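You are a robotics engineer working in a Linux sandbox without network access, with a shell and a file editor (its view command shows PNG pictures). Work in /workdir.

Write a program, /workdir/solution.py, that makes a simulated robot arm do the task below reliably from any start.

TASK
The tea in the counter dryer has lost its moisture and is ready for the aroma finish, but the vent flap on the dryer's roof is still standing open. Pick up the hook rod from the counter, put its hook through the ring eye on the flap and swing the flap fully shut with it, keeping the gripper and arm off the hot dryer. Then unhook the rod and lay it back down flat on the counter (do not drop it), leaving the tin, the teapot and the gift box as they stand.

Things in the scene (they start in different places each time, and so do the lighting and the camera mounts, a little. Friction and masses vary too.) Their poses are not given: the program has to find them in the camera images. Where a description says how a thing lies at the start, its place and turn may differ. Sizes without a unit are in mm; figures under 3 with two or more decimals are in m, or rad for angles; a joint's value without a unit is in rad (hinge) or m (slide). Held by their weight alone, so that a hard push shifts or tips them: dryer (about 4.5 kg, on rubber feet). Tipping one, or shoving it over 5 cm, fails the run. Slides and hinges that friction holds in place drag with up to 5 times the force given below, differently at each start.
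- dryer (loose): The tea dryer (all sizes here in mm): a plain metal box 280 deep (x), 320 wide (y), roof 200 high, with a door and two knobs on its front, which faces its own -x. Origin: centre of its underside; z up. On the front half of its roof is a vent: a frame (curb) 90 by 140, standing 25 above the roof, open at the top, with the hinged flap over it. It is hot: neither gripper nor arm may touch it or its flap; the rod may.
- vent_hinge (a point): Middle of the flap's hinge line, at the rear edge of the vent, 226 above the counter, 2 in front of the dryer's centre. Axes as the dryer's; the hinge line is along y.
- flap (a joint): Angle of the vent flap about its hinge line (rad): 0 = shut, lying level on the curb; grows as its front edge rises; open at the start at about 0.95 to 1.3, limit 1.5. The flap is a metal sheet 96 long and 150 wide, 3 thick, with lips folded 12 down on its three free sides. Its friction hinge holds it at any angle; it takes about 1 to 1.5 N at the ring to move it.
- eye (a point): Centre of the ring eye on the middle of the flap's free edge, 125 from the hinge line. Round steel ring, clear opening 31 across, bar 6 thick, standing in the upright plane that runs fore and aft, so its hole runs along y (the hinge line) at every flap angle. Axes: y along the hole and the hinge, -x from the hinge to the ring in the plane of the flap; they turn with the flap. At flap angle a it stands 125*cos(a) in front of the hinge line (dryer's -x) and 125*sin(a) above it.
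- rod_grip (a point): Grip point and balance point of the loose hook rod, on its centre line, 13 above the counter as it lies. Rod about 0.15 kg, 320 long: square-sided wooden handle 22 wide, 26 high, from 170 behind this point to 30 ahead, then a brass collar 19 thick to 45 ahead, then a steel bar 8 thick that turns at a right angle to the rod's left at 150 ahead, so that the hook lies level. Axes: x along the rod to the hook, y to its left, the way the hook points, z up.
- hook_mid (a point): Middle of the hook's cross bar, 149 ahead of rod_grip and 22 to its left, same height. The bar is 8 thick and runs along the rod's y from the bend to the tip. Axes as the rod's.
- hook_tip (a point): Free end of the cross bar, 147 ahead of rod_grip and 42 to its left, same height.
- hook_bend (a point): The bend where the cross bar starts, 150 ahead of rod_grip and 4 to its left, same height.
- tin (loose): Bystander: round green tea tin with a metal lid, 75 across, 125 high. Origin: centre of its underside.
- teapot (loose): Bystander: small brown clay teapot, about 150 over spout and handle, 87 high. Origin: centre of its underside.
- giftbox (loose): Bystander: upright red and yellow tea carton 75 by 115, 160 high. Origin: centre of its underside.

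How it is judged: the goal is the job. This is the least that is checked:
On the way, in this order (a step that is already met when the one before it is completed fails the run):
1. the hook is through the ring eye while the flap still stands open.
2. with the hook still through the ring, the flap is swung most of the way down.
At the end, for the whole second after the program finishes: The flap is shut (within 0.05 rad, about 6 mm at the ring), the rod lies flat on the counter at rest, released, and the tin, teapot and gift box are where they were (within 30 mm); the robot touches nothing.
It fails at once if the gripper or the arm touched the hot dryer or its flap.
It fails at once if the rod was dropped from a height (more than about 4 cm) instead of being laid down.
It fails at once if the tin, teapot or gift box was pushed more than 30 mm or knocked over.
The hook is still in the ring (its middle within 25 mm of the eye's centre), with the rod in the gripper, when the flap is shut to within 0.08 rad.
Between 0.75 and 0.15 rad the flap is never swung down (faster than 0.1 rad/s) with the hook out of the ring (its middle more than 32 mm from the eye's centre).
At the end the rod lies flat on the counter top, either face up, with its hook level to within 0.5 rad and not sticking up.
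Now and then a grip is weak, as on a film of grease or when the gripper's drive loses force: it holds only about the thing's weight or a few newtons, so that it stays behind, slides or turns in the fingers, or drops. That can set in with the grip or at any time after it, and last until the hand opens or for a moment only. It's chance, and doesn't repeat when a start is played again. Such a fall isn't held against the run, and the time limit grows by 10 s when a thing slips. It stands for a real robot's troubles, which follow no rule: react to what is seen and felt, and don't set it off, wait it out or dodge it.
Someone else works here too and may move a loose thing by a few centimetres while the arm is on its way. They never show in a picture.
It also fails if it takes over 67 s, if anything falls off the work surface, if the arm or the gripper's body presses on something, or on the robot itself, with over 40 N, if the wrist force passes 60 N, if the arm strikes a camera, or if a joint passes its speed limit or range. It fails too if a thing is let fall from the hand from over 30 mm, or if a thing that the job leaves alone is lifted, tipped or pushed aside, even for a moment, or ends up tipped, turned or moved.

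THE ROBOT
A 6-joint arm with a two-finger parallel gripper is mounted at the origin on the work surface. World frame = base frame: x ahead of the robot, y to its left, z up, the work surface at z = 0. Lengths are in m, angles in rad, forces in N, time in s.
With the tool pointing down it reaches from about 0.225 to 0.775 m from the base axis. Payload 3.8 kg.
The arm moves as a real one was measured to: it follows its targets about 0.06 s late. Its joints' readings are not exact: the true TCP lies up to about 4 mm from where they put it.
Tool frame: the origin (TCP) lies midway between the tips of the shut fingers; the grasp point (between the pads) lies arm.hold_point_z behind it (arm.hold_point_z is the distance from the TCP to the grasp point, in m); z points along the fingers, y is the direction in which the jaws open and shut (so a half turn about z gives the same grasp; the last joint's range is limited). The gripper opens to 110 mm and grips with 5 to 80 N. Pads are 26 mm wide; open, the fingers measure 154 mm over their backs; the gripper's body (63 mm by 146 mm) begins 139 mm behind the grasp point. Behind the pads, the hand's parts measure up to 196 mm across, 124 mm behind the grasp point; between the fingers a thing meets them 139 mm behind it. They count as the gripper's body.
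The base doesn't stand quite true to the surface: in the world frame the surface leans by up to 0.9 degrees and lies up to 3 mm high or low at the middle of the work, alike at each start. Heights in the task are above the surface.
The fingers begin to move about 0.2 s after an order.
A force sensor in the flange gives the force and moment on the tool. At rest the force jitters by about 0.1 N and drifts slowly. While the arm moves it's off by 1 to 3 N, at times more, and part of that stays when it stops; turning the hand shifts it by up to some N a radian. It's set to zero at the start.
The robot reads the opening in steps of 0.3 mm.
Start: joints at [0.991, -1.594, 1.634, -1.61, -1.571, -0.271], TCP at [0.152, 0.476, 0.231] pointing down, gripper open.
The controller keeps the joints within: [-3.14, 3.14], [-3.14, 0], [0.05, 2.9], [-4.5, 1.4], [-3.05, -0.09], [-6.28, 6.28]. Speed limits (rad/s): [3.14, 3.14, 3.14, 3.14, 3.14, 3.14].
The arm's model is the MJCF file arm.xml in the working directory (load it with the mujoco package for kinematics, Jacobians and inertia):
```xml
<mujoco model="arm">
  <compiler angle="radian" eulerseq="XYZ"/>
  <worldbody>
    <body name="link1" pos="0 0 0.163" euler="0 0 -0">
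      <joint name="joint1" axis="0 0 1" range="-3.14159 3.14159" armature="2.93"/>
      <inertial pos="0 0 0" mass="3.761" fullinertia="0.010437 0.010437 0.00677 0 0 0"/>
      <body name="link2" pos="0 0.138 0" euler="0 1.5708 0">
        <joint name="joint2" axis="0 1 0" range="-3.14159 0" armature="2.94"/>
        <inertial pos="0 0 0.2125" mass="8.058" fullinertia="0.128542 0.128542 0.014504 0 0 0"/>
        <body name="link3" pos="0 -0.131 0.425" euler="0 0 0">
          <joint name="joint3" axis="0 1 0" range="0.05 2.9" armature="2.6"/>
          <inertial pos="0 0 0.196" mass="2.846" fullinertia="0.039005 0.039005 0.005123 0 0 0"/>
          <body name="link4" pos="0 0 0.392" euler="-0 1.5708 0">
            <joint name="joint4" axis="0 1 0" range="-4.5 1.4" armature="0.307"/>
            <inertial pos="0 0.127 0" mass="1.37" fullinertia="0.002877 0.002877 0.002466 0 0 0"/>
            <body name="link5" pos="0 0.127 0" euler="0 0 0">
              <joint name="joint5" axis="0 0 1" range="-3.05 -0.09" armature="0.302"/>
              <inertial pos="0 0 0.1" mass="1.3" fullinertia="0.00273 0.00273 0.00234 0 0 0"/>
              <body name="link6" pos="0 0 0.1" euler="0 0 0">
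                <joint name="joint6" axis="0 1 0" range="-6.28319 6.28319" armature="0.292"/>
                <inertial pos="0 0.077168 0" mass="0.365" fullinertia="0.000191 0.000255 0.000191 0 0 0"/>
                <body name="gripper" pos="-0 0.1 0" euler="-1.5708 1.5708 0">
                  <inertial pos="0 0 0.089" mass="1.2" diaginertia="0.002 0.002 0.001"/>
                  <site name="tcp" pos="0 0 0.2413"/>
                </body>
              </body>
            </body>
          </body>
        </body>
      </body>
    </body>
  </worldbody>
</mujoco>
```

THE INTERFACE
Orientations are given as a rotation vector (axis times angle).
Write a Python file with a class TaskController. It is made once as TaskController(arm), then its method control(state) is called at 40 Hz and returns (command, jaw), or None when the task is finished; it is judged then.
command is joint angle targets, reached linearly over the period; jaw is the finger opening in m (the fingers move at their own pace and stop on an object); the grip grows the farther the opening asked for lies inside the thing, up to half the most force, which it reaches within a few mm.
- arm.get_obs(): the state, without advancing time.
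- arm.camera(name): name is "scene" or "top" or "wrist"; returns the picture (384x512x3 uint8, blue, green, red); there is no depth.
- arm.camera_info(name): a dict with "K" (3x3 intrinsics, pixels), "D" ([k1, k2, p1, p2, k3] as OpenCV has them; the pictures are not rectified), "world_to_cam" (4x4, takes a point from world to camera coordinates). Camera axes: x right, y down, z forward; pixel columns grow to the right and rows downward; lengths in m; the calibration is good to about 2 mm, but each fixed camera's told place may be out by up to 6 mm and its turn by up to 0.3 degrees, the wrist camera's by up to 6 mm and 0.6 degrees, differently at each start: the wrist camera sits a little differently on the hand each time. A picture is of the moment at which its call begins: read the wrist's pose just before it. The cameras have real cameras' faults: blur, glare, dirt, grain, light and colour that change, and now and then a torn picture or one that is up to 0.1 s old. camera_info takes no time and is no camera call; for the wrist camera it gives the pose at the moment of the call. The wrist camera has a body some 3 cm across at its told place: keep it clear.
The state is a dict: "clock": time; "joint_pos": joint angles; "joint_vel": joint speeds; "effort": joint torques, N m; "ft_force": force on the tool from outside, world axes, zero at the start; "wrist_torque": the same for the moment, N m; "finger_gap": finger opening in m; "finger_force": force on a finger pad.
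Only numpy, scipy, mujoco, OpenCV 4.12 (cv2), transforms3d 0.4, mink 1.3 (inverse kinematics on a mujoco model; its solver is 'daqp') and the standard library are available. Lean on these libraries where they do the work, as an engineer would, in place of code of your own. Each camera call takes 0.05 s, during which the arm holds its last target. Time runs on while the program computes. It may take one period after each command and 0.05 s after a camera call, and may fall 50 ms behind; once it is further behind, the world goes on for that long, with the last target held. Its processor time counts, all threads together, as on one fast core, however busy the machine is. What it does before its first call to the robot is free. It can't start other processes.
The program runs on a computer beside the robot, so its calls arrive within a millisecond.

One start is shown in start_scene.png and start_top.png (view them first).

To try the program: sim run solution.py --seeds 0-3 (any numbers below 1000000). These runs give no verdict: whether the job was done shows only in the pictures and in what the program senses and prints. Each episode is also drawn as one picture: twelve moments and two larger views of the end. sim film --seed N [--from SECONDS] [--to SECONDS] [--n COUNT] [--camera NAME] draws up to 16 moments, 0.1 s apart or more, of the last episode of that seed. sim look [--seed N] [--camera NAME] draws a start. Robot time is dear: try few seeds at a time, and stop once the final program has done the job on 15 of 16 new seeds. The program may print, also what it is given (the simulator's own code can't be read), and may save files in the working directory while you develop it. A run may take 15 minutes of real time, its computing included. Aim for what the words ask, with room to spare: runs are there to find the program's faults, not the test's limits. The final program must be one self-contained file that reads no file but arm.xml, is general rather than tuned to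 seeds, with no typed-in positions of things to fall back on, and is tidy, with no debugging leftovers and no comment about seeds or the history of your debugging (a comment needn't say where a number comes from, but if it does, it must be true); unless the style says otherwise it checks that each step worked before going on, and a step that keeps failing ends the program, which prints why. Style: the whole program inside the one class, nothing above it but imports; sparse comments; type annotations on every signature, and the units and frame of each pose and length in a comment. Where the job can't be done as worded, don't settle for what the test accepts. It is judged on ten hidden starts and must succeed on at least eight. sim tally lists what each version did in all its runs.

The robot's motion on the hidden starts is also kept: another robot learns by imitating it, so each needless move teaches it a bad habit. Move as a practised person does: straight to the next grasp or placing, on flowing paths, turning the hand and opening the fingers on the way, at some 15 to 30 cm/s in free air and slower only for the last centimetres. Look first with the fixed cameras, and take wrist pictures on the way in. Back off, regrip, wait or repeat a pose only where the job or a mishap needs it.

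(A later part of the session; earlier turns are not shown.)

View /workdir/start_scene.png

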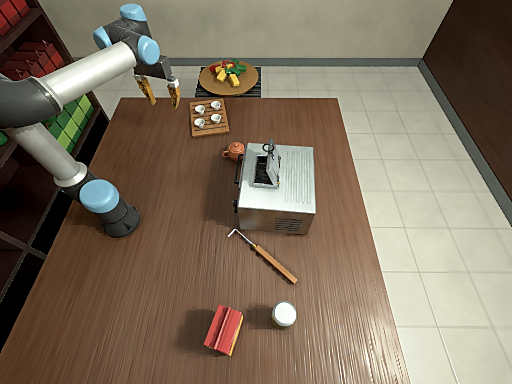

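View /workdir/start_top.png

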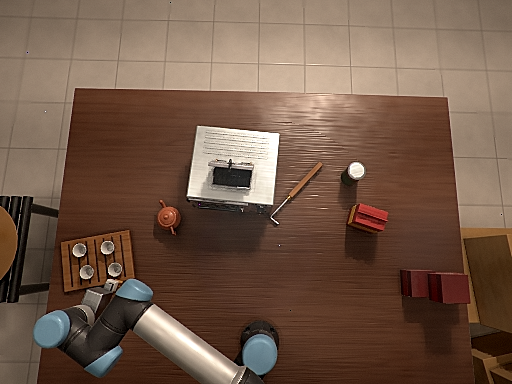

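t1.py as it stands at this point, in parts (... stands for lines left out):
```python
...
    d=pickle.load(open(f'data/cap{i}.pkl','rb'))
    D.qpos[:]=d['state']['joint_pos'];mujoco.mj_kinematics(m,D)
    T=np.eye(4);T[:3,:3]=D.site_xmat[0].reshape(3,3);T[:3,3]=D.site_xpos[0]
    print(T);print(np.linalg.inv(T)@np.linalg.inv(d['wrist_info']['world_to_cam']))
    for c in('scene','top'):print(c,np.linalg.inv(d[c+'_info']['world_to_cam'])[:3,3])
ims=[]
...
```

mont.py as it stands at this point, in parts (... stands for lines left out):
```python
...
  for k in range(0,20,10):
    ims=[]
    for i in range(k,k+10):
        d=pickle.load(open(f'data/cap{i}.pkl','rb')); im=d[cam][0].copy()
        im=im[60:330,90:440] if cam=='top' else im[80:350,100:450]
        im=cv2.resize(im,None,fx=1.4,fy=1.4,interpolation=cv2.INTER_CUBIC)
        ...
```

```bash
cd /workdir; cat > solution.py <<'E'
from collections import deque
from collections.abc import Callable, Generator, Sequence
from itertools import product
from types import SimpleNamespace
from typing import Any

import cv2
import mink
import mujoco
import numpy as np
from scipy import fft
from scipy.interpolate import BPoly
from scipy.spatial.transform import Rotation


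class TaskController:
    """Shuts the dryer's vent flap with the hook rod, then lays the rod down.

    Units are m, rad, N and s. A pose is (x, y, z, yaw, roll, pitch), turned in that order, in the
    world frame unless said otherwise; positive pitch is nose down. The hand frame has its origin
    at the TCP, x towards the wrist camera's side and z up the fingers.
    """

    Steps = Generator[tuple[np.ndarray, float], None, Any]

    DT = 0.025
    TOOL_IN_HAND = np.diag([-1.0, 1.0, -1.0, 1.0])
    UP = np.array([0.0, 0.0, 1.0, 0.0, 0.0, 0.0])
    FAST, NEAR, SLOW = 0.28, 0.11, 0.03  # m/s
    TURN_RADIUS = 0.17  # m of travel that a turn of 1 rad counts for
    JAW_OPEN, JAW_LOOSE, JAW_SHUT = 0.052, 0.029, 0.0  # m

    HINGE = np.array([-0.002, 0.0, 0.226])  # m, dryer frame
    EYE_ARM = 0.125  # m, hinge line to the ring's centre
    PLAY = 0.0115  # m, the hook's radial play in the ring
    STANDOFF = 0.045  # m along the hinge, ring to the hook's middle when unhooked
    ROD_HEIGHT = 0.013  # m, the lying rod's centre line above the counter
    GRIP_AHEAD = 0.010  # m, rod frame x of the TCP
    HOOK_STIFFNESS = 370.0  # N/m across the gripped rod, at the hook
    MARGIN = 0.02  # m, least room planned between the hand and any thing

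    # Plan-view search grid: cell (m), corner (m, world) and size (cells).
    CELL, CORNER, GRID = 0.004, (0.05, -0.64), (256, 320)
    # Name: (outline radius, its height, radius kept clear, full height) in m, and BGR weights.
    BYSTANDERS = {
        "tin": (0.0375, 0.122, 0.04, 0.125, (1.0, 0.5, -0.5)),
        "teapot": (0.046, 0.045, 0.08, 0.087, (-1.0, 0.0, 1.0)),
        "gift box": (0.048, 0.145, 0.07, 0.16, (0.0, -1.0, 1.0)),
    }

    # Layout of the estimate that all pictures refine together.
    CAMERA = {"scene": np.arange(0, 6), "top": np.arange(6, 12), "wrist": np.arange(12, 18)}  # pose errors
    COUNTER = np.arange(18, 21)  # height (m, world) and slopes along x and y
    DRYER = np.arange(21, 25)  # x, y (m, world), yaw, height error (m)
    FLAP = np.arange(25, 26)  # angle
    ROD = np.arange(26, 30)  # the lying rod, like DRYER
    GRIP = np.arange(30, 36)  # the held rod's pose in the hand frame
    AGE = np.arange(36, 37)  # s, age of the picture being fitted

    def __init__(self, arm: Any) -> None:
        cv2.setNumThreads(1)
        self.arm = arm
        self.model = mujoco.MjModel.from_xml_path("arm.xml")
        self.sensed = mink.Configuration(self.model)
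        self.commanded = mink.Configuration(self.model)
        self.task = mink.FrameTask("tcp", "site", position_cost=1.0, orientation_cost=0.3)
        self.limits = [mink.ConfigurationLimit(self.model)]
        self.state: dict[str, Any] = {}
        self.forces: deque[np.ndarray] = deque(maxlen=3)
        self.pad_forces: deque[float] = deque(maxlen=4)
        self.trail: deque[np.ndarray] = deque(maxlen=14)
        self.smoothing = np.hanning(16)[1:-1] / np.hanning(16).sum()
        self.pose = np.zeros(6)  # last hand pose commanded
        self.jaw = self.JAW_OPEN
        self.side = 1  # +1 while the hook points to the lying rod's left, -1 if it has flipped
        self.bystanders: list[tuple[np.ndarray, float, float]] = []  # xy (world), radius, height

        self.x = np.zeros(37)
        self.cov = np.eye(37)
        for name, index in self.CAMERA.items():
            self._assume(index, 0.0, [0.003] * 3 + [0.005 if name == "wrist" else 0.003] * 3)
        self._assume(self.COUNTER, 0.0, [0.003, 0.008, 0.008])

        axes = [c + self.CELL * np.arange(n) for c, n in zip(self.CORNER, self.GRID)]
        self.cells = np.stack(np.meshgrid(*axes, indexing="ij"), -1)
        self._build_templates()
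        self.steps = self._job()

    def control(self, state: dict[str, Any]) -> tuple[np.ndarray, float] | None:
        self.state = state
        self.forces.append(np.array(state["ft_force"]))
        self.pad_forces.append(state["finger_force"])
        return next(self.steps, None)

    # ------------------------------------------------------------------ the job

    def _job(self) -> Steps:
        self.commanded.update(self.state["joint_pos"])
        hand = self._hand(self.state["joint_pos"])
        self.pose = self._vector(hand)
        self._halt()
        self.hand_to_camera = self.arm.camera_info("wrist")["world_to_cam"] @ hand
        for _ in range(3):
            if self._survey():
                break
        else:
            print("Stopping: the dryer, its flap and the rod could not all be found.")
            return
        for _ in range(4):
            trouble = yield from self._pick_up()
            if not trouble:
                trouble = yield from self._shut_flap()
                trouble = (yield from self._lay_down()) or trouble
            if not trouble:
                print("Done: the flap is shut and the rod lies on the counter.")
                return
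            print(f"Mishap at {self.state['clock']:.1f} s: {trouble}.")
            if self.state["finger_gap"] > 0.012 and self.jaw == self.JAW_SHUT:
                print("Stopping: the rod cannot be released safely.")
                return
            if not (yield from self._find_rod_again()):
                print("Stopping: the rod is not lying on the counter within reach.")
                return
        print("Stopping: the job keeps failing.")

    def _survey(self) -> bool:
        """Finds everything with the fixed cameras."""
        views = [self._look("scene", 2), self._look("top", 2)]
        score, place = self._search("dryer", views)
        if score < 0.3:
            return False
        self._place(self.DRYER, place)
        for view in views:
            self._fit(view, ["dryer"])
        self._find_bystanders(views)
        return self._find_flap(views, 0.7, 1.5) and self._find_rod(views, [1])

    def _pick_up(self) -> Steps:
        """Grips the rod at its balance point. Returns what went wrong, if anything."""
        self.jaw = self.JAW_OPEN
        entry, seat = self._plan_grasp()
        above = self._backed(entry, 0.10)
        leave = 0.08 * self.UP if self.pose[2] < 0.1 else np.zeros(6)
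        if np.linalg.norm(self.pose[:3] - entry[:3]) > 0.15:
            yield from self._travel(self._route(above, leave, self._backed(entry, 0.21) - above), self.FAST, self.NEAR)
        yield from self._track("dryer", ["scene"])
        for height, speed in ((0.045, self.NEAR), (0.008, 0.08)):
            for _ in range(3):
                before = self.x[self.ROD[:2]].copy()
                seen = yield from self._track("rod", ["wrist"])
                entry, seat = self._plan_grasp()
                if seen and np.linalg.norm(self.x[self.ROD[:2]] - before) < 0.012:
                    break
                yield from self._travel([self._backed(entry, max(height, 0.045) + 0.02)], self.NEAR)
            else:
                return "the wrist camera does not find the rod"
            if min(self._clearance([entry, seat])) < 0.008:
                return "there is no room for the hand at the rod"
            if not (yield from self._travel([self._backed(entry, height)], speed, stop=self._bump(9.0))):
                yield from self._travel([self._backed(self.pose, 0.08)], self.NEAR)
                return "the fingers met something on the way down"
        if seat is not entry:
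            self.jaw = self.JAW_LOOSE
            yield from self._travel([self._backed(entry, 0.001)], self.SLOW)
            yield from self._settle()
            yield from self._travel([seat + 0.004 * self.UP], 0.09, stop=self._bump(12.0))
        touched = not (yield from self._travel([seat - 0.012 * self.UP], self.SLOW, stop=self._bump(3.0)))
        self.jaw = self.JAW_SHUT
        if touched:
            self._note_counter()
        seat[2] = self._tip_level(seat) + 0.001
        yield from self._travel([seat], self.SLOW)
        yield from self._settle()
        for _ in range(24):
            if min(self.pad_forces) > 20.0:
                break
            yield from self._step(seat)
        if not self._grip_firm():
            self.jaw = self.JAW_OPEN
            yield from self._wait(0.4)
            yield from self._travel([self._backed(seat, 0.07)], self.NEAR)
            return "the fingers did not close firmly on the handle"
        lying = self._on_counter(self.x, [*self._rod_origin(seat), seat[3], self.ROD_HEIGHT])
        grip = self._vector(np.linalg.inv(self._matrix(seat)) @ lying)
        grip[[1, 3, 4]] = 0.0
        self._assume(self.GRIP, grip, [0.003, 0.001, 0.0015, 0.02, 0.03, 0.02])
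        self.gripped = grip
        return ""

    def _shut_flap(self) -> Steps:
        """Hooks the ring, swings the flap shut and unhooks. Returns what went wrong, if anything."""
        if self._flap() < 0.04:
            return ""
        goal = self._hook_pose(self._flap(), self.STANDOFF + 0.01)
        back = self._along_dryer(-0.06, -0.01 * self.side, 0.015)
        path = self._route(goal + back, 0.16 * self.UP, 1.5 * back, holding=True)
        lift = int(np.argmax(path[:, 2] > self.pose[2] + 0.025))
        firm = yield from self._travel(path[: lift + 1], self.NEAR, stop=self._grip_failing)
        if not (firm and self._check_grip()):
            return "the rod slipped on lifting"
        if not (yield from self._travel(path[lift + 1 :], self.FAST, self.NEAR, stop=self._grip_failing)):
            return "the grip failed on the way to the ring"
        trouble = ""
        for _ in range(3):
            yield from self._track("dryer", ["wrist"])
            if not self._check_grip(self.view):
                trouble = "the rod slipped on the way to the ring"
                break
            trouble = yield from self._insert()
            if not trouble:
                trouble = yield from self._swing()
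                yield from self._withdraw()
                if trouble:
                    break
                if not self._find_flap([self._look("wrist"), self._look("scene")], 0.0, 0.5):
                    trouble = "the flap cannot be seen"
                elif self._flap() > 0.04:
                    trouble = "the flap is still ajar"
            if not trouble or not self._grip_firm():
                break
        return trouble

    def _insert(self) -> Steps:
        """Lines the hook up beside the ring and slides it through."""
        for _ in range(3):
            goal = self._hook_pose(self._flap(), self.STANDOFF)
            if not (yield from self._travel([goal], 0.09, 0.05, stop=self._grip_failing)):
                return "the grip failed beside the ring"
            yield from self._wait(0.1)
            self._loosen(self.DRYER, [0.001, 0.001, 0.003, 0.001])
            self._loosen(self.GRIP, [0.001, 0.0, 0.0005, 0.005, 0.005, 0.01])
            seen = self._fit(self._look("wrist"), ["dryer", "flap", "held"])
            shift = np.linalg.norm((self._hook_pose(self._flap(), self.STANDOFF) - goal)[:3])
            if {"ring", "hook"} <= seen and shift < 0.008:
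                break
            self._find_flap([self._look("scene"), self.view], self._flap() - 0.2, self._flap() + 0.2)
        else:
            return "the hook and the ring cannot both be seen"
        path = [self._hook_pose(self._flap(), y) for y in (self.STANDOFF - 0.01, 0.0)]
        bump = self._bump(4.0)
        if (yield from self._travel(path, 0.06, stop=bump)) and (yield from self._settle(bump)):
            return ""
        yield from self._travel([self._hook_pose(self._flap(), self.STANDOFF + 0.005)], 0.06)
        yield from self._settle()
        self._loosen(self.FLAP, 0.05)
        return "the hook caught on the ring"

    def _swing(self) -> Steps:
        """Draws the hook round the hinge until the flap seats, then centres it in the ring again.

        The pads hold little torque, so a stiff flap is drawn with the rod in tension.
        """
        angle = self._flap()  # where the unloaded hook would be on the arc
        rest = self._force()
        frame = self._frame("dryer", self.x)[:3, :3]
        rate = outward = drag = 0.0
        drags: list[float] = []
        check_at = angle - 0.42
        trouble = ""
        while True:
            cruise = np.interp(angle, [-0.1, 0.15], [0.3, 0.9])
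            rate = min(rate + 3.5 * self.DT, cruise, 0.45 + 3.0 * abs(angle - check_at))
            angle -= rate * self.DT
            yield self._send(self._hook_pose(angle, 0.0, outward))
            flap = max(angle + (self.PLAY + drag / self.HOOK_STIFFNESS) / self.EYE_ARM, 0.0)
            fx, _, fz = (self._force() - rest) @ frame
            resist = fx * np.sin(flap) + fz * np.cos(flap)
            tension = fx * np.cos(flap) - fz * np.sin(flap)
            skew = max(flap - self._rod_pitch(angle), 0.3)
            wanted = np.clip((resist * np.cos(skew) - 3.0) / np.sin(skew), 0.0, 11.0)
            outward = np.clip(outward + 0.002 * (wanted - tension) * self.DT, -0.008, 0.014)
            if flap > 0.08:
                drags.append(resist)
                drag = float(np.clip(np.median(drags[-20:]), 0.0, 8.0))
            seated = -(self.PLAY + min(drag, 5.0) / self.HOOK_STIFFNESS) / self.EYE_ARM
            if self._grip_failing():
                trouble = "the grip failed during the swing"
            elif np.hypot(resist, tension) > 25.0:
                trouble = "the flap jams"
            elif (angle < seated and resist > drag + 2.5) or angle < seated - 0.11:
                break
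            elif angle < check_at and angle > 0.05:
                check_at -= 0.42
                seen = self._find_flap([self._look("wrist")], angle, self._flap() + 0.05)
                if seen and self._flap() - angle > 0.34:
                    trouble = "the flap does not follow the hook"
            if trouble:
                break
        self._halt()
        yield from self._wait(0.1)
        self._find_flap([self._look("wrist")], max(angle, 0.0), self._flap() + 0.05)
        if trouble:
            free = self._flap() + 0.03
        else:
            give = np.clip((self._flap() - angle) * self.EYE_ARM - self.PLAY, 0.0, 0.014)
            free = angle + (give + 0.009) / self.EYE_ARM
        yield from self._travel([self._hook_pose(a, 0.0) for a in np.linspace(angle, free, 4)[1:]], 0.07)
        return trouble

    def _withdraw(self) -> Steps:
        yield from self._wait(0.1)
        out = self.trail[-1] + self._along_dryer(0.0, -self.STANDOFF * self.side, 0.0)
        yield from self._travel([out], 0.09, 0.05)

    def _lay_down(self) -> Steps:
        """Lays the rod on a free part of the counter and lets go. Returns what went wrong, if anything."""
        if self.pose[2] > 0.15 and not self._rod_lost():
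            clear = self.trail[-1] + self._along_dryer(-0.05, 0.0, 0.02)
            yield from self._travel([clear], 0.2, self.NEAR)
        if self._rod_lost():
            self.jaw = self.JAW_OPEN
            return "the rod fell out of the fingers"
        if self.pose[2] > 0.08:
            spot = self._plan_spot()
            above = spot + 0.07 * self.UP
            path = self._route(above, self._along_dryer(-0.06, 0.0, 0.0), 0.1 * self.UP, holding=True)
            yield from self._travel(path, self.FAST, self.NEAR, stop=self._rod_lost)
        else:
            spot = self.pose.copy()
        if self._rod_lost():
            self.jaw = self.JAW_OPEN
            return "the rod fell out of the fingers"
        self._check_grip()
        spot[4:] = 0.0, np.clip(-self.x[self.GRIP[5]], -0.7, 0.1)
        spot[2] = self._tip_level(spot)
        if (yield from self._travel([spot + 0.01 * self.UP], self.NEAR, 0.05, stop=self._bump(15.0))):
            yield from self._travel([spot - 0.008 * self.UP], self.SLOW, stop=self._bump(3.0))
        self._halt()
        if self.pose[2] > spot[2] + 0.025:
            return "the rod will not go down flat"
        self.jaw = self.JAW_OPEN
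        rod = self._vector(self._matrix(self.pose) @ self._matrix(self.x[self.GRIP]))
        self._place(self.ROD, rod[[0, 1, 3]])
        for _ in range(40):
            yield from self._step(self.pose)
            if self.state["finger_gap"] > 0.035:
                break
        else:
            return "the fingers do not open"
        yield from self._travel([self._backed(self.pose, 0.08)], 0.18)
        yield from self._settle()
        if not (yield from self._track("rod", ["wrist"])):
            return "the rod is not seen lying flat"
        return ""

    def _find_rod_again(self) -> Steps:
        """Looks for the rod after a mishap, raising the hand out of the way if that is needed."""
        yield from self._wait(0.4)
        for attempt in range(3):
            views = [self._look("scene", 2), self._look("top", 2), self._look("wrist")]
            if self._find_rod(views, [self.side, -self.side]):
                self._find_bystanders(views[:2])
                return 0.25 < np.linalg.norm(self.x[self.ROD[:2]]) < 0.75
            aside = np.r_[self._turned(0.7 * (attempt + 1) / 2, [0.36, 0.0]), 0.3, self.pose[3], 0.0, 0.0]
            yield from self._travel(self._route(aside, 0.1 * self.UP, np.zeros(6)), self.FAST)
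            yield from self._settle()
        return False

    # ------------------------------------------------------------------ touch

    def _force(self) -> np.ndarray:
        return np.mean(self.forces, axis=0)

    def _bump(self, limit: float) -> Callable[[], bool]:
        """A test for the wrist force changing by more than limit (N) from its present value."""
        rest = self._force()
        return lambda: bool(np.linalg.norm(self._force() - rest) > limit)

    def _rod_lost(self) -> bool:
        return self.state["finger_gap"] < 0.012

    def _grip_firm(self) -> bool:
        return 0.016 < self.state["finger_gap"] < 0.027 and max(self.pad_forces) > 15.0

    def _grip_failing(self) -> bool:
        return not self._grip_firm()

    def _tip_level(self, pose: np.ndarray, jaw: float = 0.022) -> float:
        """TCP height (m, world) at which the lowest corner of a pad meets the counter."""
        counter = self._on_counter(self.x, [pose[0], pose[1], 0.0, 0.0])[2, 3]
        return counter + 0.012 * abs(np.sin(pose[5])) + (jaw / 2 + 0.002) * abs(np.sin(pose[4]))

    def _note_counter(self) -> None:
        """Updates the counter's height from the fingertips touching it."""
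        pose = self._vector(self._hand(self.state["joint_pos"]))
        slope = np.zeros(len(self.x))
        slope[self.COUNTER] = 1.0, pose[0] - 0.55, pose[1]
        gain = self.cov @ slope / (slope @ self.cov @ slope + 0.001**2)
        self.x += gain * np.clip(pose[2] + 0.0005 - self._tip_level(pose), -0.008, 0.008)
        self.cov -= np.outer(gain, slope @ self.cov)

    # ------------------------------------------------------------------ motion

    def _hand(self, joints: np.ndarray) -> np.ndarray:
        self.sensed.update(joints)
        return self.sensed.get_transform_frame_to_world("tcp", "site").as_matrix() @ self.TOOL_IN_HAND

    def _send(self, pose: np.ndarray) -> tuple[np.ndarray, float]:
        self.pose = pose
        before = self.commanded.q.copy()
        self.task.set_target(mink.SE3.from_matrix(self._matrix(pose) @ self.TOOL_IN_HAND))
        for _ in range(2):
            move = mink.solve_ik(self.commanded, [self.task], 1.0, "daqp", 1e-5, limits=self.limits)
            self.commanded.integrate_inplace(move, 1.0)
        move = self.commanded.q - before
        self.commanded.update(before + move / max(1.0, np.abs(move).max() / (2.4 * self.DT)))
        return self.commanded.q.copy(), self.jaw

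    def _step(self, lead: np.ndarray) -> Steps:
        """One period of following a leading pose; the smoothing rounds corners, starts and stops."""
        self.trail.append(lead)
        yield self._send(self.smoothing @ np.array(self.trail))

    def _halt(self) -> None:
        self.trail.extend([self.pose] * self.trail.maxlen)

    def _wait(self, seconds: float) -> Steps:
        for _ in range(round(seconds / self.DT)):
            yield from self._step(self.trail[-1])

    def _settle(self, stop: Callable[[], bool] | None = None) -> Steps:
        while np.abs(self.pose - self.trail[-1]).max() > 2e-4:
            yield from self._step(self.trail[-1])
            if stop and stop():
                self._halt()
                return False
        return True

    def _travel(self, path: Sequence[np.ndarray], speed: float, end_speed: float | None = None,
                stop: Callable[[], bool] | None = None) -> Steps:
        """Leads the hand through poses at speed (m/s). Returns False if stop cut it short."""
        poses = np.vstack([self.trail[-1], path])
        legs = np.diff(poses, axis=0)
        lengths = np.maximum(np.linalg.norm(legs[:, :3], axis=1), self.TURN_RADIUS * np.linalg.norm(legs[:, 3:], axis=1))
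        marks = np.r_[0.0, np.cumsum(lengths + 1e-9)]
        done = 0.0
        while done < marks[-1]:
            done += self.DT * min(speed, (end_speed or speed) + 2.5 * max(marks[-1] - done - 0.01, 0.0))
            yield from self._step(np.array([np.interp(done, marks, column) for column in poses.T]))
            if stop and stop():
                if speed <= self.NEAR:
                    self._halt()
                return False
        return True

    # ------------------------------------------------------------------ planning

    def _plan_grasp(self) -> tuple[np.ndarray, np.ndarray]:
        """Hand poses for reaching round the handle and for gripping it.

        The hand leans back so that its camera sees the hook. Close to the dryer it also leans
        sideways and slides the rod clear, since only a square, deep grip holds the flap's drag.
        """
        x, y, yaw, _ = self.x[self.ROD]
        yaw = self._heading(yaw)
        centre = np.array([x, y]) + self._turned(yaw, [self.GRIP_AHEAD, 0.0])

        def hand(roll: float, lean: float, slide: float) -> np.ndarray:
            pose = np.r_[centre + self._turned(yaw, [0.0, slide]), 0.0, yaw, roll, -lean]
            pose[2] = self._tip_level(pose, 0.04)
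            return pose

        def room(pose: np.ndarray) -> float:
            return min(self._clearance([self._backed(pose, h) for h in (0.0, 0.05, 0.1)]))

        for lean in (0.45, 0.33):
            if room(pose := hand(0.0, lean, 0.0)) > self.MARGIN:
                return pose, pose
        away = np.sign(self._turned(-yaw, centre - self.x[self.DRYER[:2]])[1])
        tilts = sorted(product(np.arange(0.0, 0.61, 0.1), (0.4, 0.2, 0.0)), key=lambda t: t[0] - 0.3 * t[1])
        entry = self._first((hand(-away * roll, lean, 0.0) for roll, lean in tilts), room)
        seat = self._first((hand(0.0, 0.4, away * slide) for slide in np.arange(0.01, 0.13, 0.015)),
                           lambda pose: min(self._clearance([pose, (pose + entry) / 2])))
        return entry, seat

    def _first(self, options: Any, room: Callable[[np.ndarray], float]) -> np.ndarray:
        """The first option with room to spare, or else the roomiest."""
        tried = []
        for option in options:
            tried.append((room(option), option))
            if tried[-1][0] > self.MARGIN:
                break
        return max(tried, key=lambda pair: pair[0])[1]

    def _plan_spot(self) -> np.ndarray:
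        """Hand pose for laying the rod down: near, between the robot and the dryer, and roomy."""
        bearing = np.arctan2(self.pose[1], self.pose[0])
        spots = np.array([
            [*self._turned(bearing, [reach, aside]), 0.005, self.pose[3] + turn, 0.0, -self.gripped[5]]
            for reach, aside, turn in product((0.35, 0.39, 0.43), (-0.1, 0.0, 0.1), (-1.4, -1.0, -0.6, 0.0, 0.6, 1.0, 1.4))
        ])
        wrist = np.linalg.norm(self._matrix(spots)[:, :2, 2] * 0.34 + spots[:, :2], axis=1)
        effort = np.linalg.norm((spots - self.pose)[:, :2], axis=1) + 0.1 * np.abs(spots[:, 3] - self.pose[3])
        cramp = np.maximum(0.07 - self._clearance(spots, holding=True), 0.0) + np.maximum(0.27 - wrist, 0.0)
        return spots[np.argmin(effort + 10.0 * cramp)]

    def _route(self, goal: np.ndarray, leave: np.ndarray, arrive: np.ndarray, holding: bool = False) -> np.ndarray:
        """A curve of hand poses to goal, setting off along leave and coming in from goal + arrive."""
        start = self.trail[-1]
        middle = (start + leave + goal + arrive) / 2
        best, least = None, np.inf
        for back, rise, outward in ((0, 0, 0), (0.06, 0, 0.04), (0, 0.08, 0), (0.1, 0.08, 0.04), (0.1, 0, 0.12), (0.2, 0.12, 0.12)):
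            detour = self._along_dryer(-back, 0.0, rise)
            via = middle + detour
            via[:2] *= max(1.0, 0.4 / np.linalg.norm(via[:2]))
            knots = [start, start + leave + self._along_dryer(-outward, 0.0, 0.0), via, goal + arrive, goal]
            path = BPoly(np.array(knots)[:, None], [0.0, 1.0])(np.linspace(0.0, 1.0, 49)[1:])
            cramp = np.maximum(0.035 - self._clearance(path[1::3], holding), 0.0)
            cost = 3000.0 * cramp @ cramp + back + rise + outward
            if cost < least:
                best, least = path, cost
            if least < 0.08:
                break
        return best

    def _clearance(self, poses: Sequence[np.ndarray], holding: bool = False) -> np.ndarray:
        """Least distance (m) from the hand, and the rod if holding, to any thing, for each pose."""
        balls = self.hand_balls
        if holding:
            rod = self._apply(self._matrix(self.x[self.GRIP]), self.rod_balls[:, :3] * [1, self.side, 1])
            balls = np.vstack([balls, np.c_[rod, self.rod_balls[:, 3]]])
        frames = self._matrix(np.array(poses))
        points = (balls[:, :3] @ frames[:, :3, :3].transpose(0, 2, 1) + frames[:, None, :3, 3]).reshape(-1, 3)
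        gaps = np.full(len(points), np.inf)
        for body, boxes in self.boxes.items():
            local = self._apply(np.linalg.inv(self._frame(body, self.x)), points).T.copy()
            for low, high in boxes:
                over = np.maximum(np.array(low)[:, None] - local, local - np.array(high)[:, None])
                gaps = np.minimum(gaps, np.sqrt((np.maximum(over, 0.0) ** 2).sum(0)) + np.minimum(over.max(0), 0.0))
        for centre, radius, height in [*self.bystanders, (np.zeros(2), 0.1, 0.25)]:
            across = np.hypot(points[:, 0] - centre[0], points[:, 1] - centre[1]) - radius
            gaps = np.minimum(gaps, np.maximum(across, points[:, 2] - height))
        return (gaps.reshape(len(frames), -1) - balls[:, 3]).min(1)

    def _rod_pitch(self, angle: float) -> float:
        return float(np.interp(angle, [0.0, 1.1], [-0.2, 0.1]))

    def _hook_pose(self, angle: float, aside: float, outward: float = 0.0) -> np.ndarray:
        """Hand pose that holds the hook aside (m) of the ring's place at a flap angle."""
        reach = self.EYE_ARM + outward
        hook = self.HINGE + [-reach * np.cos(angle), -aside * self.side, reach * np.sin(angle)]
        rod = self._frame("dryer", self.x) @ self._matrix(np.r_[hook, 0.0, 0.0, self._rod_pitch(angle)])
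        rod[:3, 3] -= rod[:3, :3] @ [0.149, 0.022 * self.side, 0.0]
        return self._vector(rod @ np.linalg.inv(self._matrix(self.x[self.GRIP])))

    def _along_dryer(self, dx: float, dy: float, dz: float) -> np.ndarray:
        """Pose change for a shift (m) along the dryer's axes."""
        return np.r_[self._turned(self.x[self.DRYER[2]], [dx, dy]), dz, 0.0, 0.0, 0.0]

    def _backed(self, pose: np.ndarray, distance: float) -> np.ndarray:
        """The pose raised by distance (m), in the plane between the fingers."""
        return pose + distance * np.r_[self._matrix(np.r_[pose[:5], 0.0])[:3, 2], 0.0, 0.0, 0.0]

    def _rod_origin(self, seat: np.ndarray) -> np.ndarray:
        return seat[:2] - self._turned(seat[3], [self.GRIP_AHEAD, 0.0])

    def _heading(self, yaw: float) -> float:
        """The turn equal to yaw that lies nearest the hand's, within the last joint's range."""
        middle = np.clip(self.pose[3], -0.4, 0.4)
        return (yaw - middle + np.pi) % (2 * np.pi) - np.pi + middle

    # ------------------------------------------------------------------ estimate

    def _assume(self, index: np.ndarray, mean: Any, sigma: Any) -> None:
        self.x[index] = mean
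        self.cov[index, :] = self.cov[:, index] = 0.0
        self._loosen(index, sigma)

    def _loosen(self, index: np.ndarray, sigma: Any) -> None:
        self.cov[index, index] += np.square(sigma)

    def _place(self, index: np.ndarray, place: np.ndarray) -> None:
        self._assume(index, [*place, 0.0], [0.006, 0.006, 0.03, 0.001])

    def _flap(self) -> float:
        return float(self.x[self.FLAP[0]])

    def _on_counter(self, x: np.ndarray, place: Sequence[float]) -> np.ndarray:
        """World frame of a thing at (x, y, yaw, height above the counter)."""
        height, slope_x, slope_y = x[self.COUNTER]
        z = height + slope_x * (place[0] - 0.55) + slope_y * place[1]
        lean = self._matrix(np.array([place[0], place[1], z, 0.0, slope_y, -slope_x]))
        return lean @ self._matrix(np.array([0.0, 0.0, place[3], place[2], 0.0, 0.0]))

    def _frame(self, body: str, x: np.ndarray) -> np.ndarray:
        if body == "rod":
            return self._on_counter(x, x[self.ROD] + [0.0, 0.0, 0.0, self.ROD_HEIGHT])
        dryer = self._on_counter(x, x[self.DRYER])
        return dryer if body == "dryer" else dryer @ self._matrix(np.r_[self.HINGE, 0.0, 0.0, x[self.FLAP]])

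    def _to_camera(self, view: SimpleNamespace, body: str, x: np.ndarray) -> np.ndarray:
        """Transform to the camera's frame from a body's, or from the world's."""
        error = self._matrix(x[self.CAMERA[view.name]])
        if body == "held":
            return error @ self.hand_to_camera @ self._matrix(x[self.GRIP])
        world = error @ (view.world_to_cam + x[self.AGE[0]] * view.drift)
        return world if body == "world" else world @ self._frame(body, x)

    def _fit(self, view: SimpleNamespace, bodies: Sequence[str]) -> set[str]:
        """Refines the estimate from the bodies' edges in a picture. Returns the parts it matched."""
        self._assume(self.AGE, 0.01, 0.035)
        own = {"dryer": [self.COUNTER, self.DRYER, self.AGE], "flap": [self.COUNTER, self.DRYER, self.FLAP, self.AGE],
               "rod": [self.COUNTER, self.ROD, self.AGE], "held": [self.GRIP]}
        parts = [(body, part) for body in bodies for part in self.parts[body]]
        jacobians = []
        for body in bodies:
            anchors = self._mirrored(body, np.array([part.points.mean(0) for part in self.parts[body]]))
            base = self._project(view, self._to_camera(view, body, self.x), anchors)
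            jacobian = np.zeros((len(anchors), 2, len(self.x)))
            for i in np.concatenate([self.CAMERA[view.name], *own[body]]):
                nudged = self.x.copy()
                nudged[i] += 1e-5
                jacobian[:, :, i] = (self._project(view, self._to_camera(view, body, nudged), anchors) - base) / 1e-5
            jacobians.extend(jacobian)
        prior = np.linalg.inv(self.cov)
        x, cov, matched = self.x, self.cov, set()
        for widen in (1.0, 4.0):
            frames = {body: self._to_camera(view, body, x) for body in bodies}
            found = []
            for (body, part), jacobian in zip(parts, jacobians):
                match = self._match(view, body, part, frames[body], widen * jacobian @ cov @ jacobian.T)
                if match:
                    found.append((part.name, jacobian, match[1] + jacobian @ (x - self.x), match[2]))
            if not found:
                return set()
            names, slopes, shifts, weights = (np.array(column) for column in zip(*found))
            trust = np.ones(len(found))
            for _ in range(6):
                weighted = (trust[:, None, None] * weights @ slopes).reshape(-1, len(x))
                cov = np.linalg.inv(prior + weighted.T @ slopes.reshape(-1, len(x)))
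                change = cov @ weighted.T @ shifts.ravel()
                errors = shifts - slopes @ change
                trust = 1.0 / (1.0 + np.einsum("ni,nij,nj->n", errors, weights, errors) / 4.0)
            x, matched = self.x + change, set(names[trust > 0.3].tolist())
        self.x, self.cov = x, (cov + cov.T) / 2
        self.x[self.AGE] = 0.0
        return matched

    def _track(self, body: str, cameras: Sequence[str]) -> Steps:
        """Refits the dryer or the lying rod, following it if it was moved. Returns whether it was seen."""
        index = self.DRYER if body == "dryer" else self.ROD
        views = [self._look(name) for name in cameras]
        score, place = self._search(body if body == "dryer" else self.side, views, self.x[index[:3]])
        yield from self._step(self.trail[-1])
        moved = np.linalg.norm(place[:2] - self.x[index[:2]]) > 0.014 or abs(place[2] - self.x[index[2]]) > 0.08
        if moved and score > 0.3:
            self._place(index, place)
        else:
            self._loosen(index, [0.003, 0.003, 0.015, 0.0])
        seen = set().union(*(self._fit(view, [body, "flap"] if body == "dryer" else [body]) for view in views))
        return "roof" in seen if body == "dryer" else len(seen & {"hook", "shaft", "collar", "handle"}) >= 3

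    def _check_grip(self, view: SimpleNamespace | None = None) -> bool:
        """Refits the held rod. Returns whether it still sits as it was gripped."""
        view = view or self._look("wrist")
        before = self.x.copy(), self.cov.copy()
        for scale in (1.0, 8.0):
            self.x, self.cov = before[0].copy(), before[1].copy()
            self._loosen(self.GRIP, [0.002 * scale, 0.0, 0.0004 * scale, 0.005, 0.01, 0.02 * scale])
            if {"hook", "collar"} <= self._fit(view, ["held"]):
                slip = self.x[self.GRIP] - self.gripped
                return np.linalg.norm(slip[:3]) < 0.015 and abs(slip[5]) < 0.15
        self.x, self.cov = before
        return False

    def _find_flap(self, views: Sequence[SimpleNamespace], low: float, high: float) -> bool:
        """Finds the flap's angle between two bounds. Returns whether the ring was seen."""
        angles = np.arange(low, max(high, low + 0.01), 0.04)
        scores = np.zeros(len(angles))
        trial = self.x.copy()
        for (i, angle), view in product(enumerate(angles), views):
            trial[self.FLAP] = angle
            frame = self._to_camera(view, "flap", trial)
            match = self._match(view, "flap", self.parts["flap"][0], frame, np.eye(2) * (4.0 if view.name == "wrist" else 0.0))
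            scores[i] += match[0] if match else 0.0
        if not scores.any():
            return False
        self._assume(self.FLAP, angles[scores.argmax()], 0.04)
        return "ring" in set().union(*(self._fit(view, ["dryer", "flap"]) for view in views))

    def _find_rod(self, views: Sequence[SimpleNamespace], sides: Sequence[int]) -> bool:
        (score, place), side = max(((self._search(side, views), side) for side in sides), key=lambda f: f[0][0])
        if score < 0.25:
            return False
        self.side = side
        self._place(self.ROD, place)
        for view in views:
            self._fit(view, ["rod"])
        return True

    def _find_bystanders(self, views: Sequence[SimpleNamespace]) -> None:
        dryer = np.abs(self._apply(np.linalg.inv(self._frame("dryer", self.x)), np.dstack([self.cells, np.zeros(self.GRID)])))
        possible = (dryer[..., :2].max(-1) > 0.18) & (np.abs(self.cells[..., 1]) < 0.55) & (self.cells[..., 0] > 0.25)
        self.bystanders = []
        for name, (_, level, radius, height, colour) in self.BYSTANDERS.items():
            edges = sum(self._plan_view(view, level, colour) for view in views)
            scores = fft.ifft2(fft.fft2(edges) * self.templates[name][1][0]).real * possible
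            self.bystanders.append((self.cells.reshape(-1, 2)[scores.argmax()], radius, height))

    # ------------------------------------------------------------------ pictures

    def _look(self, name: str, count: int = 1) -> SimpleNamespace:
        """Takes a picture, or the mean of several, and prepares its edge fields."""
        state, info = self.arm.get_obs(), self.arm.camera_info(name)
        image = sum(self.arm.camera(name).astype(np.float32) for _ in range(count)) / count
        view = SimpleNamespace(name=name, image=image, drift=np.zeros((4, 4)), **info)
        view.hidden = np.zeros(image.shape[:2], np.float32)
        if name == "wrist":
            earlier = self._hand(state["joint_pos"] - 0.05 * state["joint_vel"])
            view.drift = (self.hand_to_camera @ np.linalg.inv(earlier) - view.world_to_cam) / 0.05
            half = state["finger_gap"] / 2 - 0.002
            finger = np.array([[x, half + y, z] for x in (-0.016, 0.016) for y, z in ((0, 0), (0.008, 0), (0, 0.13), (0.045, 0.13))])
            for sign in (1, -1):
                outline = self._project(view, self.hand_to_camera, finger * [1, sign, 1])
                cv2.fillConvexPoly(view.hidden, cv2.convexHull(outline.astype(np.int32)), 1.0)
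            view.hidden[325:] = 1.0
        view.fields = {}
        for channel, colour in (("grey", (0.4, 0.4, 0.2)), ("yellow", (-1.0, 1.0, 0.0))):
            smooth = cv2.GaussianBlur(image @ np.float32(colour), (0, 0), 1.0 if name == "wrist" else 0.7)
            gradient = cv2.Sobel(smooth, -1, 1, 0), cv2.Sobel(smooth, -1, 0, 1)
            size = cv2.magnitude(*gradient)
            scale = cv2.blur(size, (9, 9)) + 1.5 * float(np.median(size[::4, ::4])) + 4.0
            view.fields[channel] = cv2.merge([g / scale for g in gradient])
        self.view = view
        return view

    def _project(self, view: SimpleNamespace, frame: np.ndarray, points: np.ndarray) -> np.ndarray:
        local = self._apply(frame, points)
        u, v = (local[..., i] / np.maximum(local[..., 2], 0.01) for i in (0, 1))
        k1, k2, _, _, k3 = view.D.tolist()
        r2 = np.minimum(u * u + v * v, 1.5)
        gain = 1.0 + r2 * (k1 + r2 * (k2 + r2 * k3))
        (fx, _, cx), (_, fy, cy), _ = view.K.tolist()
        return np.stack([fx * u * gain + cx, fy * v * gain + cy], -1)

    def _match(self, view: SimpleNamespace, body: str, part: SimpleNamespace, frame: np.ndarray,
               spread: np.ndarray) -> tuple[float, np.ndarray, np.ndarray] | None:
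        """Slides a part's outline over the picture: score, shift (pixels) and the shift's weight."""
        points = self._mirrored(body, part.points)
        pixels = self._project(view, frame, points)
        zoom = view.K[0, 0] / max(self._apply(frame, points)[:, 2].mean(), 0.05)
        if part.radius:
            radius = max(part.radius * zoom, 1.1)
            normals = np.tile(self.compass, (len(pixels), 1))
            rim = np.repeat(pixels, len(self.compass), 0) - radius * normals
            line = pixels @ [1, 1j]
            outer = np.abs((rim @ [1, 1j])[:, None] - line).min(1) > 0.985 * radius
            if part.open_start:
                outer[: len(self.compass)] = False
            if part.open_end:
                outer[-len(self.compass) :] = False
            pixels, normals = rim[outer], -normals[outer]
        else:
            normals = np.gradient(pixels, axis=0)[:, ::-1] * [1.0, -1.0]
            normals /= np.linalg.norm(normals, axis=1, keepdims=True) + 1e-9
            bright = self._project(view, frame, points + 0.001 * self._mirrored(body, part.bright)) - pixels
            normals *= np.sign((normals * bright).sum(1, keepdims=True))
        visible = ((pixels > 2) & (pixels < np.array(view.hidden.shape[::-1]) - 3)).all(1)
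        if body != "held":
            visible[visible] = view.hidden[tuple(pixels[visible, ::-1].astype(int).T)] == 0
        if visible.sum() < max(0.6 * len(pixels), 3):
            return None
        pixels, normals = pixels[visible].astype(np.float32), normals[visible].astype(np.float32)
        spread = spread + 1.5 * np.eye(2)
        wide, tall = np.minimum(2.5 * np.sqrt(np.diag(spread)), (20, 70)).astype(int)
        shifts = np.mgrid[-wide : wide + 1, -tall : tall + 1].reshape(2, -1).T.astype(np.float32)
        gradient = cv2.remap(view.fields[part.channel], pixels[:, None] + shifts, None, cv2.INTER_LINEAR)
        response = (gradient @ normals[:, :, None])[..., 0]
        if not part.signed:
            response = np.abs(response) - np.abs(gradient @ (normals[:, ::-1] * np.float32([1, -1]))[:, :, None])[..., 0]
        scores = response.mean(0)
        likely = scores * np.exp(-0.06 * ((shifts @ np.linalg.inv(spread)) * shifts).sum(1))
        best = likely.argmax()
        if scores[best] < part.least:
            return None
        peak = np.maximum(scores - 0.6 * scores[best], 0.0) * (np.abs(shifts - shifts[best]).max(1) < 2.5)
        variance = 0.4**2 + (part.sigma * zoom) ** 2
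        return likely[best], peak @ shifts / peak.sum(), normals.T @ normals / len(normals) / variance

    def _plan_view(self, view: SimpleNamespace, level: float, colour: Sequence[float]) -> np.ndarray:
        """Edge directions, as complex numbers, of a picture laid on the plane at height level (m)."""
        points = np.dstack([self.cells[::4, ::4] + 1.5 * self.CELL, np.full(np.array(self.GRID) // 4, level)])
        pixels = self._project(view, self._to_camera(view, "world", self.x), points).astype(np.float32)
        pixels = cv2.resize(pixels, self.GRID[::-1])
        plain = view.image @ np.float32(colour)
        if view.name == "wrist":
            plain = cv2.GaussianBlur(plain, (0, 0), 1.5)
        flat = cv2.GaussianBlur(cv2.remap(plain, pixels, None, cv2.INTER_LINEAR, borderMode=cv2.BORDER_REPLICATE), (0, 0), 1.0)
        shown = cv2.erode(cv2.remap(1.0 - view.hidden, pixels, None, cv2.INTER_NEAREST), None)
        gradient = cv2.Sobel(flat, -1, 0, 1) + 1j * cv2.Sobel(flat, -1, 1, 0)
        size = np.abs(gradient)
        floor = 3.0 * float(np.median(size[shown > 0][::5])) if shown.any() else 0.0
        return gradient * shown / (size + floor + 1e-3)

    def _search(self, key: str | int, views: Sequence[SimpleNamespace],
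                near: np.ndarray | None = None) -> tuple[float, np.ndarray]:
        """Best match of the dryer or a rod (+1, -1) on the counter: score and (x, y, yaw), world."""
        level, colour = (0.2, (0.5, 0.5, 0.0)) if key == "dryer" else (0.018, (0.0, 0.5, 0.5))
        edges = sum(self._plan_view(view, level, colour) for view in views) / min(len(views), 2)
        spectrum = fft.fft2(edges.astype(np.complex64))
        allowed = True if near is None else np.abs(self.cells - near[:2]).max(-1) < 0.08
        best = 0.0, np.zeros(3) if near is None else near
        for yaw, template in zip(*self.templates[key]):
            if near is not None:
                yaw = near[2] + (yaw - near[2] + np.pi) % (2 * np.pi) - np.pi
                if abs(yaw - near[2]) > 0.4:
                    continue
            scores = (fft.ifft2(spectrum * template).real * allowed).ravel()
            if scores.max() > best[0]:
                best = float(scores.max()), np.r_[self.cells.reshape(-1, 2)[scores.argmax()], yaw]
        return best

    # ------------------------------------------------------------------ shapes

    def _build_templates(self) -> None:
        """Shapes of the things, each in m in its own frame."""
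        turn = np.exp(2j * np.pi * np.arange(16) / 16)
        self.compass = np.c_[turn.real, turn.imag]

        def part(name: str, points: np.ndarray, bright: Sequence[float] = (0, 0, 0), **options: Any) -> SimpleNamespace:
            usual = dict(radius=0.0, signed=True, channel="grey", sigma=0.0015, least=0.5, open_start=False, open_end=False)
            return SimpleNamespace(name=name, points=points, bright=np.array(bright), **(usual | options))

        def edge(name: str, a: Sequence[float], b: Sequence[float], bright: Sequence[float], pieces: int, **options: Any) -> list:
            return [part(name, points, bright, **options) for points in np.split(np.linspace(a, b, 12 * pieces), pieces)]

        dryer = edge("vent", (-0.089, -0.06, 0.225), (-0.089, 0.06, 0.225), (-1, 0, 0), 2)
        for s in (1, -1):
            dryer += edge("roof", (s * 0.139, -0.15, 0.199), (s * 0.139, 0.15, 0.199), (-s, 0, 0), 3, sigma=0.002)
            dryer += edge("roof", (-0.13, s * 0.159, 0.199), (0.13, s * 0.159, 0.199), (0, -s, 0), 3)
        around = np.linspace(0.0, 2 * np.pi, 36, endpoint=False)
        ring = np.c_[0.0185 * np.cos(around) - self.EYE_ARM, 0.0 * around, 0.0185 * np.sin(around)]
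        flap = [part("ring", ring, radius=0.003, sigma=0.0004, least=0.3)]
        bar = dict(radius=0.004, signed=False, sigma=0.0005, least=0.25, open_start=True)
        hook = np.vstack([np.linspace((0.125, 0, 0), (0.146, 0, 0), 7), np.linspace((0.15, 0.004, 0), (0.147, 0.042, 0), 12)])
        rim = np.linspace(-1.2, 1.2, 10)
        collar = np.vstack([np.linspace((0.034, -0.0095, 0), (0.043, -0.0095, 0), 4),
                            np.c_[0.0 * rim + 0.045, 0.0095 * np.sin(rim), 0.0095 * np.cos(rim)],
                            np.linspace((0.043, 0.0095, 0), (0.034, 0.0095, 0), 4)])
        held = [part("hook", hook, **bar),
                part("shaft", np.linspace((0.055, 0, 0), (0.12, 0, 0), 12), open_end=True, **bar),
                part("collar", collar, (0.037, 0, 0) - collar * (1, 1, 0), channel="yellow", sigma=0.0007, least=0.35)]
        rod = held + edge("end", (-0.17, -0.008, 0.013), (-0.17, 0.008, 0.013), (1, 0, 0), 1, sigma=0.004)
        for s in (1, -1):
            rod += edge("handle", (-0.16, s * 0.011, 0.01), (0.025, s * 0.011, 0.01), (0, -s, 0), 3, sigma=0.003)
        self.parts = {"dryer": dryer, "flap": flap, "rod": rod, "held": held}

        def outline(corners: Sequence[complex], weight: float = 1.0) -> np.ndarray:
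            sides = []
            for a, b in zip(corners, np.roll(corners, -1)):
                count = max(round(abs(b - a) / 0.002), 1)
                sides.append(np.c_[a + (b - a) * (np.arange(count) + 0.5) / count, np.full(count, weight * 1j * (b - a) / abs(b - a))])
            return np.vstack(sides)

        def box(x0: float, x1: float, y0: float, y1: float, weight: float = 1.0) -> np.ndarray:
            return outline([x0 + 1j * y0, x1 + 1j * y0, x1 + 1j * y1, x0 + 1j * y1], weight)

        def spectra(edges: np.ndarray, yaws: np.ndarray) -> tuple[np.ndarray, list[np.ndarray]]:
            bank = []
            for yaw in yaws:
                places, normals = (edges * np.exp(1j * yaw)).T
                kernel = np.zeros(self.GRID, np.complex64)
                np.add.at(kernel, tuple(np.round(c / self.CELL).astype(int) for c in (places.real, places.imag)), normals)
                bank.append(np.conj(fft.fft2(kernel)) / float(np.abs(normals).sum()))
            return yaws, bank

        self.templates = {"dryer": spectra(box(-0.14, 0.14, -0.16, 0.16), np.arange(-0.77, 0.78, 0.035))}
        for s in (1, -1):
            edges = np.vstack([box(-0.17, 0.03, -0.012, 0.012), box(0.03, 0.15, -0.006, 0.006, 0.7),
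                               box(0.143, 0.155, *sorted((0.0, 0.042 * s)), 0.7)])
            self.templates[s] = spectra(edges, np.arange(-np.pi, np.pi, np.pi / 60))
        for name, (radius, *_) in self.BYSTANDERS.items():
            self.templates[name] = spectra(outline(radius * turn), np.zeros(1))

        # Obstacles as (low corner, high corner): body, door, door handle, knobs, curb; flap.
        self.boxes = {
            "dryer": [((-0.14, -0.16, -0.1), (0.14, 0.16, 0.2)), ((-0.152, -0.16, -0.1), (-0.14, 0.16, 0.195)),
                      ((-0.18, -0.06, 0.14), (-0.14, 0.125, 0.19)), ((-0.17, -0.14, 0.03), (-0.14, -0.08, 0.18)),
                      ((-0.092, -0.07, 0.2), (0.0, 0.07, 0.225))],
            "flap": [((-0.096, -0.075, -0.012), (0.0, 0.075, 0.003)), ((-0.147, -0.003, -0.022), (-0.096, 0.003, 0.022))],
        }
        # The hand (hand frame) and the rod as balls: x, y, z, radius.
        half = self.JAW_OPEN / 2
        balls = [(0.0, s * (half + 0.08 * z), z, 0.014) for s in (1, -1) for z in np.linspace(0.0, 0.12, 6)]
        balls += [(x, s * (half + 0.035), 0.138, 0.008) for s in (1, -1) for x in (-0.015, 0.015)]
        balls += [(x, y, z, 0.006) for x, y, z in product((-0.026, 0.0, 0.026), np.linspace(-0.068, 0.068, 7), (0.163, 0.187, 0.211, 0.235))
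                  if x or abs(y) > 0.06]
        balls += [(0.067, 0.0, 0.221, 0.022), (0.0, 0.0, 0.275, 0.045), (0.0, 0.0, 0.34, 0.075)]
        self.hand_balls = np.array(balls)
        self.rod_balls = np.vstack([np.linspace((-0.16, 0, 0, 0.015), (0.03, 0, 0, 0.015), 10),
                                    np.linspace((0.055, 0, 0, 0.005), (0.15, 0, 0, 0.005), 5),
                                    [(0.149, 0.022, 0, 0.005), (0.147, 0.042, 0, 0.005)]])

    def _mirrored(self, body: str, points: np.ndarray) -> np.ndarray:
        return points * [1, self.side, 1] if body in ("rod", "held") else points

    @staticmethod
    def _matrix(pose: np.ndarray) -> np.ndarray:
        frame = np.zeros((*pose.shape[:-1], 4, 4))
        frame[..., :3, :3] = Rotation.from_euler("ZXY", pose[..., 3:]).as_matrix()
        frame[..., :3, 3], frame[..., 3, 3] = pose[..., :3], 1.0
        return frame

    @staticmethod
    def _vector(frame: np.ndarray) -> np.ndarray:
        return np.r_[frame[:3, 3], Rotation.from_matrix(frame[:3, :3]).as_euler("ZXY")]

    @staticmethod
    def _apply(frame: np.ndarray, points: np.ndarray) -> np.ndarray:
        return points @ frame[:3, :3].T + frame[:3, 3]

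    @staticmethod
    def _turned(angle: float, vector: Sequence[float]) -> np.ndarray:
        return np.array([[np.cos(angle), -np.sin(angle)], [np.sin(angle), np.cos(angle)]]) @ vector
E
cat > off.py <<'E'
import pickle,cv2,numpy as np,time
from solution import TaskController as TC
np.set_printoptions(precision=3,suppress=True,linewidth=190)
class Arm:
    def __init__(s,d):s.d=d;s.n=0
    def get_obs(s):return s.d['state']
    def camera_info(s,c):return s.d[c+'_info']
    def camera(s,c):s.n+=1;return s.d[c][s.n%len(s.d[c])]
def draw(c,view,bodies,x=None,k=3):
    im=cv2.resize(np.clip(view.image,0,255).astype(np.uint8),None,fx=k,fy=k,interpolation=cv2.INTER_CUBIC)
    for b in bodies:
        T=c._to_camera(view,b,c.x if x is None else x)
        for p in c.parts[b]:
            for u in c._project(view,T,c._mirrored(b,p.points)):
                if abs(u).max()<2000:cv2.circle(im,tuple(((u+.5)*k-.5).round().astype(int).tolist()),1 if k>2 else 0,(0,255,0) if b!='flap' else (0,0,255),-1)
    return im
def fresh(c,d):
    c.__init__(Arm(d));c.state=d['state'];h=c._hand(d['state']['joint_pos']);c.pose=c._vector(h);c._halt();c.hand_to_camera=d['wrist_info']['world_to_cam']@h
if __name__=='__main__':
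  c=TC(None);out=[];o2=[]
  for i in range(20):
    d=pickle.load(open(f'data/cap{i}.pkl','rb'));fresh(c,d)
    t=time.time();ok=c._survey();t1=time.time();e,s=c._plan_grasp();t2=time.time()
    print(i,ok,c.x[c.DRYER],c.x[c.FLAP],c.x[c.ROD],c.x[c.COUNTER],'tilt',e[4:],'slide %.3f'%np.linalg.norm((e-s)[:2]),c._clearance([e,s]),'t %.2f %.3f'%(t1-t,t2-t1))
    v=c._look('scene',2);im=draw(c,v,['dryer','flap','rod'],k=4)
    u=(c._project(v,c._to_camera(v,'dryer',c.x),np.array([[-.03,0,.24]]))[0]*4).astype(int);out.append(im[u[1]-200:u[1]+200,u[0]-220:u[0]+220])
    v=c._look('top',2);im=draw(c,v,['dryer','flap','rod'],k=1)
    for p,r,h in c.bystanders:
        u=c._project(v,c._to_camera(v,'world',c.x),np.array([[*p,h*.8]]))[0];cv2.circle(im,tuple(u.astype(int).tolist()),int(r*270),(255,255,0))
    o2.append(im[50:340,60:470])
  for n,o in(('z',out),('z2',o2)):cv2.imwrite(f'pics/{n}.png',np.vstack([np.hstack(o[j:j+5]) for j in range(0,20,5)]))
E
OMP_NUM_THREADS=1 python off.py
```

```text
0 True [ 0.693  0.01  -0.291 -0.   ] [0.998] [ 0.5    0.177 -2.158  0.   ] [ 0.001 -0.008  0.016] tilt [ 0.4 -0.4] slide 0.055 [0.034 0.028] t 0.15 0.006
1 True [ 0.717  0.165  0.271 -0.   ] [1.107] [ 0.474  0.12   1.865 -0.   ] [-0.001 -0.009  0.011] tilt [-0.2 -0.4] slide 0.040 [0.021 0.032] t 0.15 0.004
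2 True [ 0.753  0.026  0.052 -0.   ] [1.28] [ 0.478 -0.046 -0.927  0.   ] [-0.001 -0.003  0.007] tilt [ 0.   -0.45] slide 0.000 [0.057 0.057] t 0.15 0.000
3 True [ 0.742 -0.03  -0.242  0.   ] [1.118] [ 0.462  0.132  1.947 -0.   ] [-0.    -0.006  0.014] tilt [ 0.   -0.33] slide 0.000 [0.024 0.024] t 0.15 0.001
4 True [ 0.774 -0.018 -0.124 -0.   ] [1.044] [ 0.537  0.087  1.457 -0.   ] [-0.002 -0.007  0.007] tilt [-0.2 -0.4] slide 0.040 [0.024 0.035] t 0.15 0.004
5 True [ 0.706  0.022 -0.252 -0.   ] [1.193] [ 0.439 -0.091  1.285 -0.   ] [-0.003 -0.005  0.01 ] tilt [ 0.   -0.45] slide 0.000 [0.036 0.036] t 0.15 0.000
6 True [ 0.726 -0.111 -0.07  -0.   ] [1.] [ 0.58   0.112 -2.278  0.   ] [-0.002 -0.008  0.007] tilt [ 0.6 -0.4] slide 0.025 [0.018 0.033] t 0.16 0.009
7 True [ 0.748  0.094 -0.165 -0.   ] [1.001] [ 0.447  0.2   -0.458  0.   ] [-0.002 -0.005  0.008] tilt [ 0.   -0.45] slide 0.000 [0.126 0.126] t 0.15 0.000
8 True [0.756 0.116 0.17  0.   ] [1.022] [ 0.476  0.046  0.658 -0.   ] [-0.    -0.004  0.008] tilt [ 0.   -0.45] slide 0.000 [0.093 0.093] t 0.16 0.000
9 True [0.788 0.032 0.17  0.   ] [1.221] [0.546 0.143 1.248 0.   ] [ 0.002 -0.005  0.01 ] tilt [-0.3 -0.4] slide 0.040 [0.027 0.023] t 0.15 0.004
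10 True [ 0.789 -0.067 -0.213  0.   ] [1.246] [ 0.457 -0.029  0.736 -0.   ] [-0.001 -0.006  0.01 ] tilt [ 0.   -0.45] slide 0.000 [0.121 0.121] t 0.15 0.000
11 True [ 0.741 -0.11  -0.277 -0.   ] [1.138] [0.506 0.22  2.142 0.   ] [-0.002 -0.006  0.006] tilt [ 0.   -0.45] slide 0.000 [0.058 0.058] t 0.15 0.001
12 True [ 0.714  0.177 -0.197  0.   ] [1.278] [ 0.526 -0.011 -0.078 -0.   ] [-0.001 -0.004  0.013] tilt [ 0.1 -0.4] slide 0.010 [0.02  0.023] t 0.15 0.002
13 True [ 0.726  0.075 -0.143  0.   ] [1.224] [ 0.465  0.248  2.077 -0.   ] [ 0.001 -0.005  0.011] tilt [-0. -0.] slide 0.055 [0.05 0.03] t 0.15 0.003
14 True [ 0.783 -0.001  0.216 -0.   ] [1.244] [ 0.581 -0.029  1.637  0.   ] [-0.002 -0.014  0.009] tilt [-0.6 -0.4] slide 0.070 [0.016 0.026] t 0.15 0.009
15 True [ 0.727  0.098 -0.275  0.   ] [1.26] [ 0.487 -0.124  0.002 -0.   ] [-0.001 -0.009  0.013] tilt [ 0.   -0.45] slide 0.000 [0.078 0.078] t 0.15 0.000
16 True [ 0.73   0.102 -0.093 -0.   ] [1.061] [ 0.537 -0.127 -0.334  0.   ] [-0.003 -0.005  0.009] tilt [ 0.   -0.45] slide 0.000 [0.032 0.032] t 0.15 0.000
17 True [ 0.788  0.023 -0.076 -0.   ] [1.15] [ 0.477  0.    -0.222  0.   ] [-0.001 -0.008  0.009] tilt [ 0.   -0.45] slide 0.000 [0.12 0.12] t 0.15 0.000
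18 True [ 0.746  0.128 -0.246  0.   ] [1.18] [ 0.455  0.042 -0.914 -0.   ] [-0.001 -0.005  0.01 ] tilt [ 0.   -0.45] slide 0.000 [0.058 0.058] t 0.15 0.001
19 True [ 0.769 -0.032 -0.26  -0.   ] [1.002] [0.502 0.068 0.521 0.   ] [-0.001 -0.004  0.009] tilt [ 0.   -0.45] slide 0.000 [0.078 0.078] t 0.15 0.000
```

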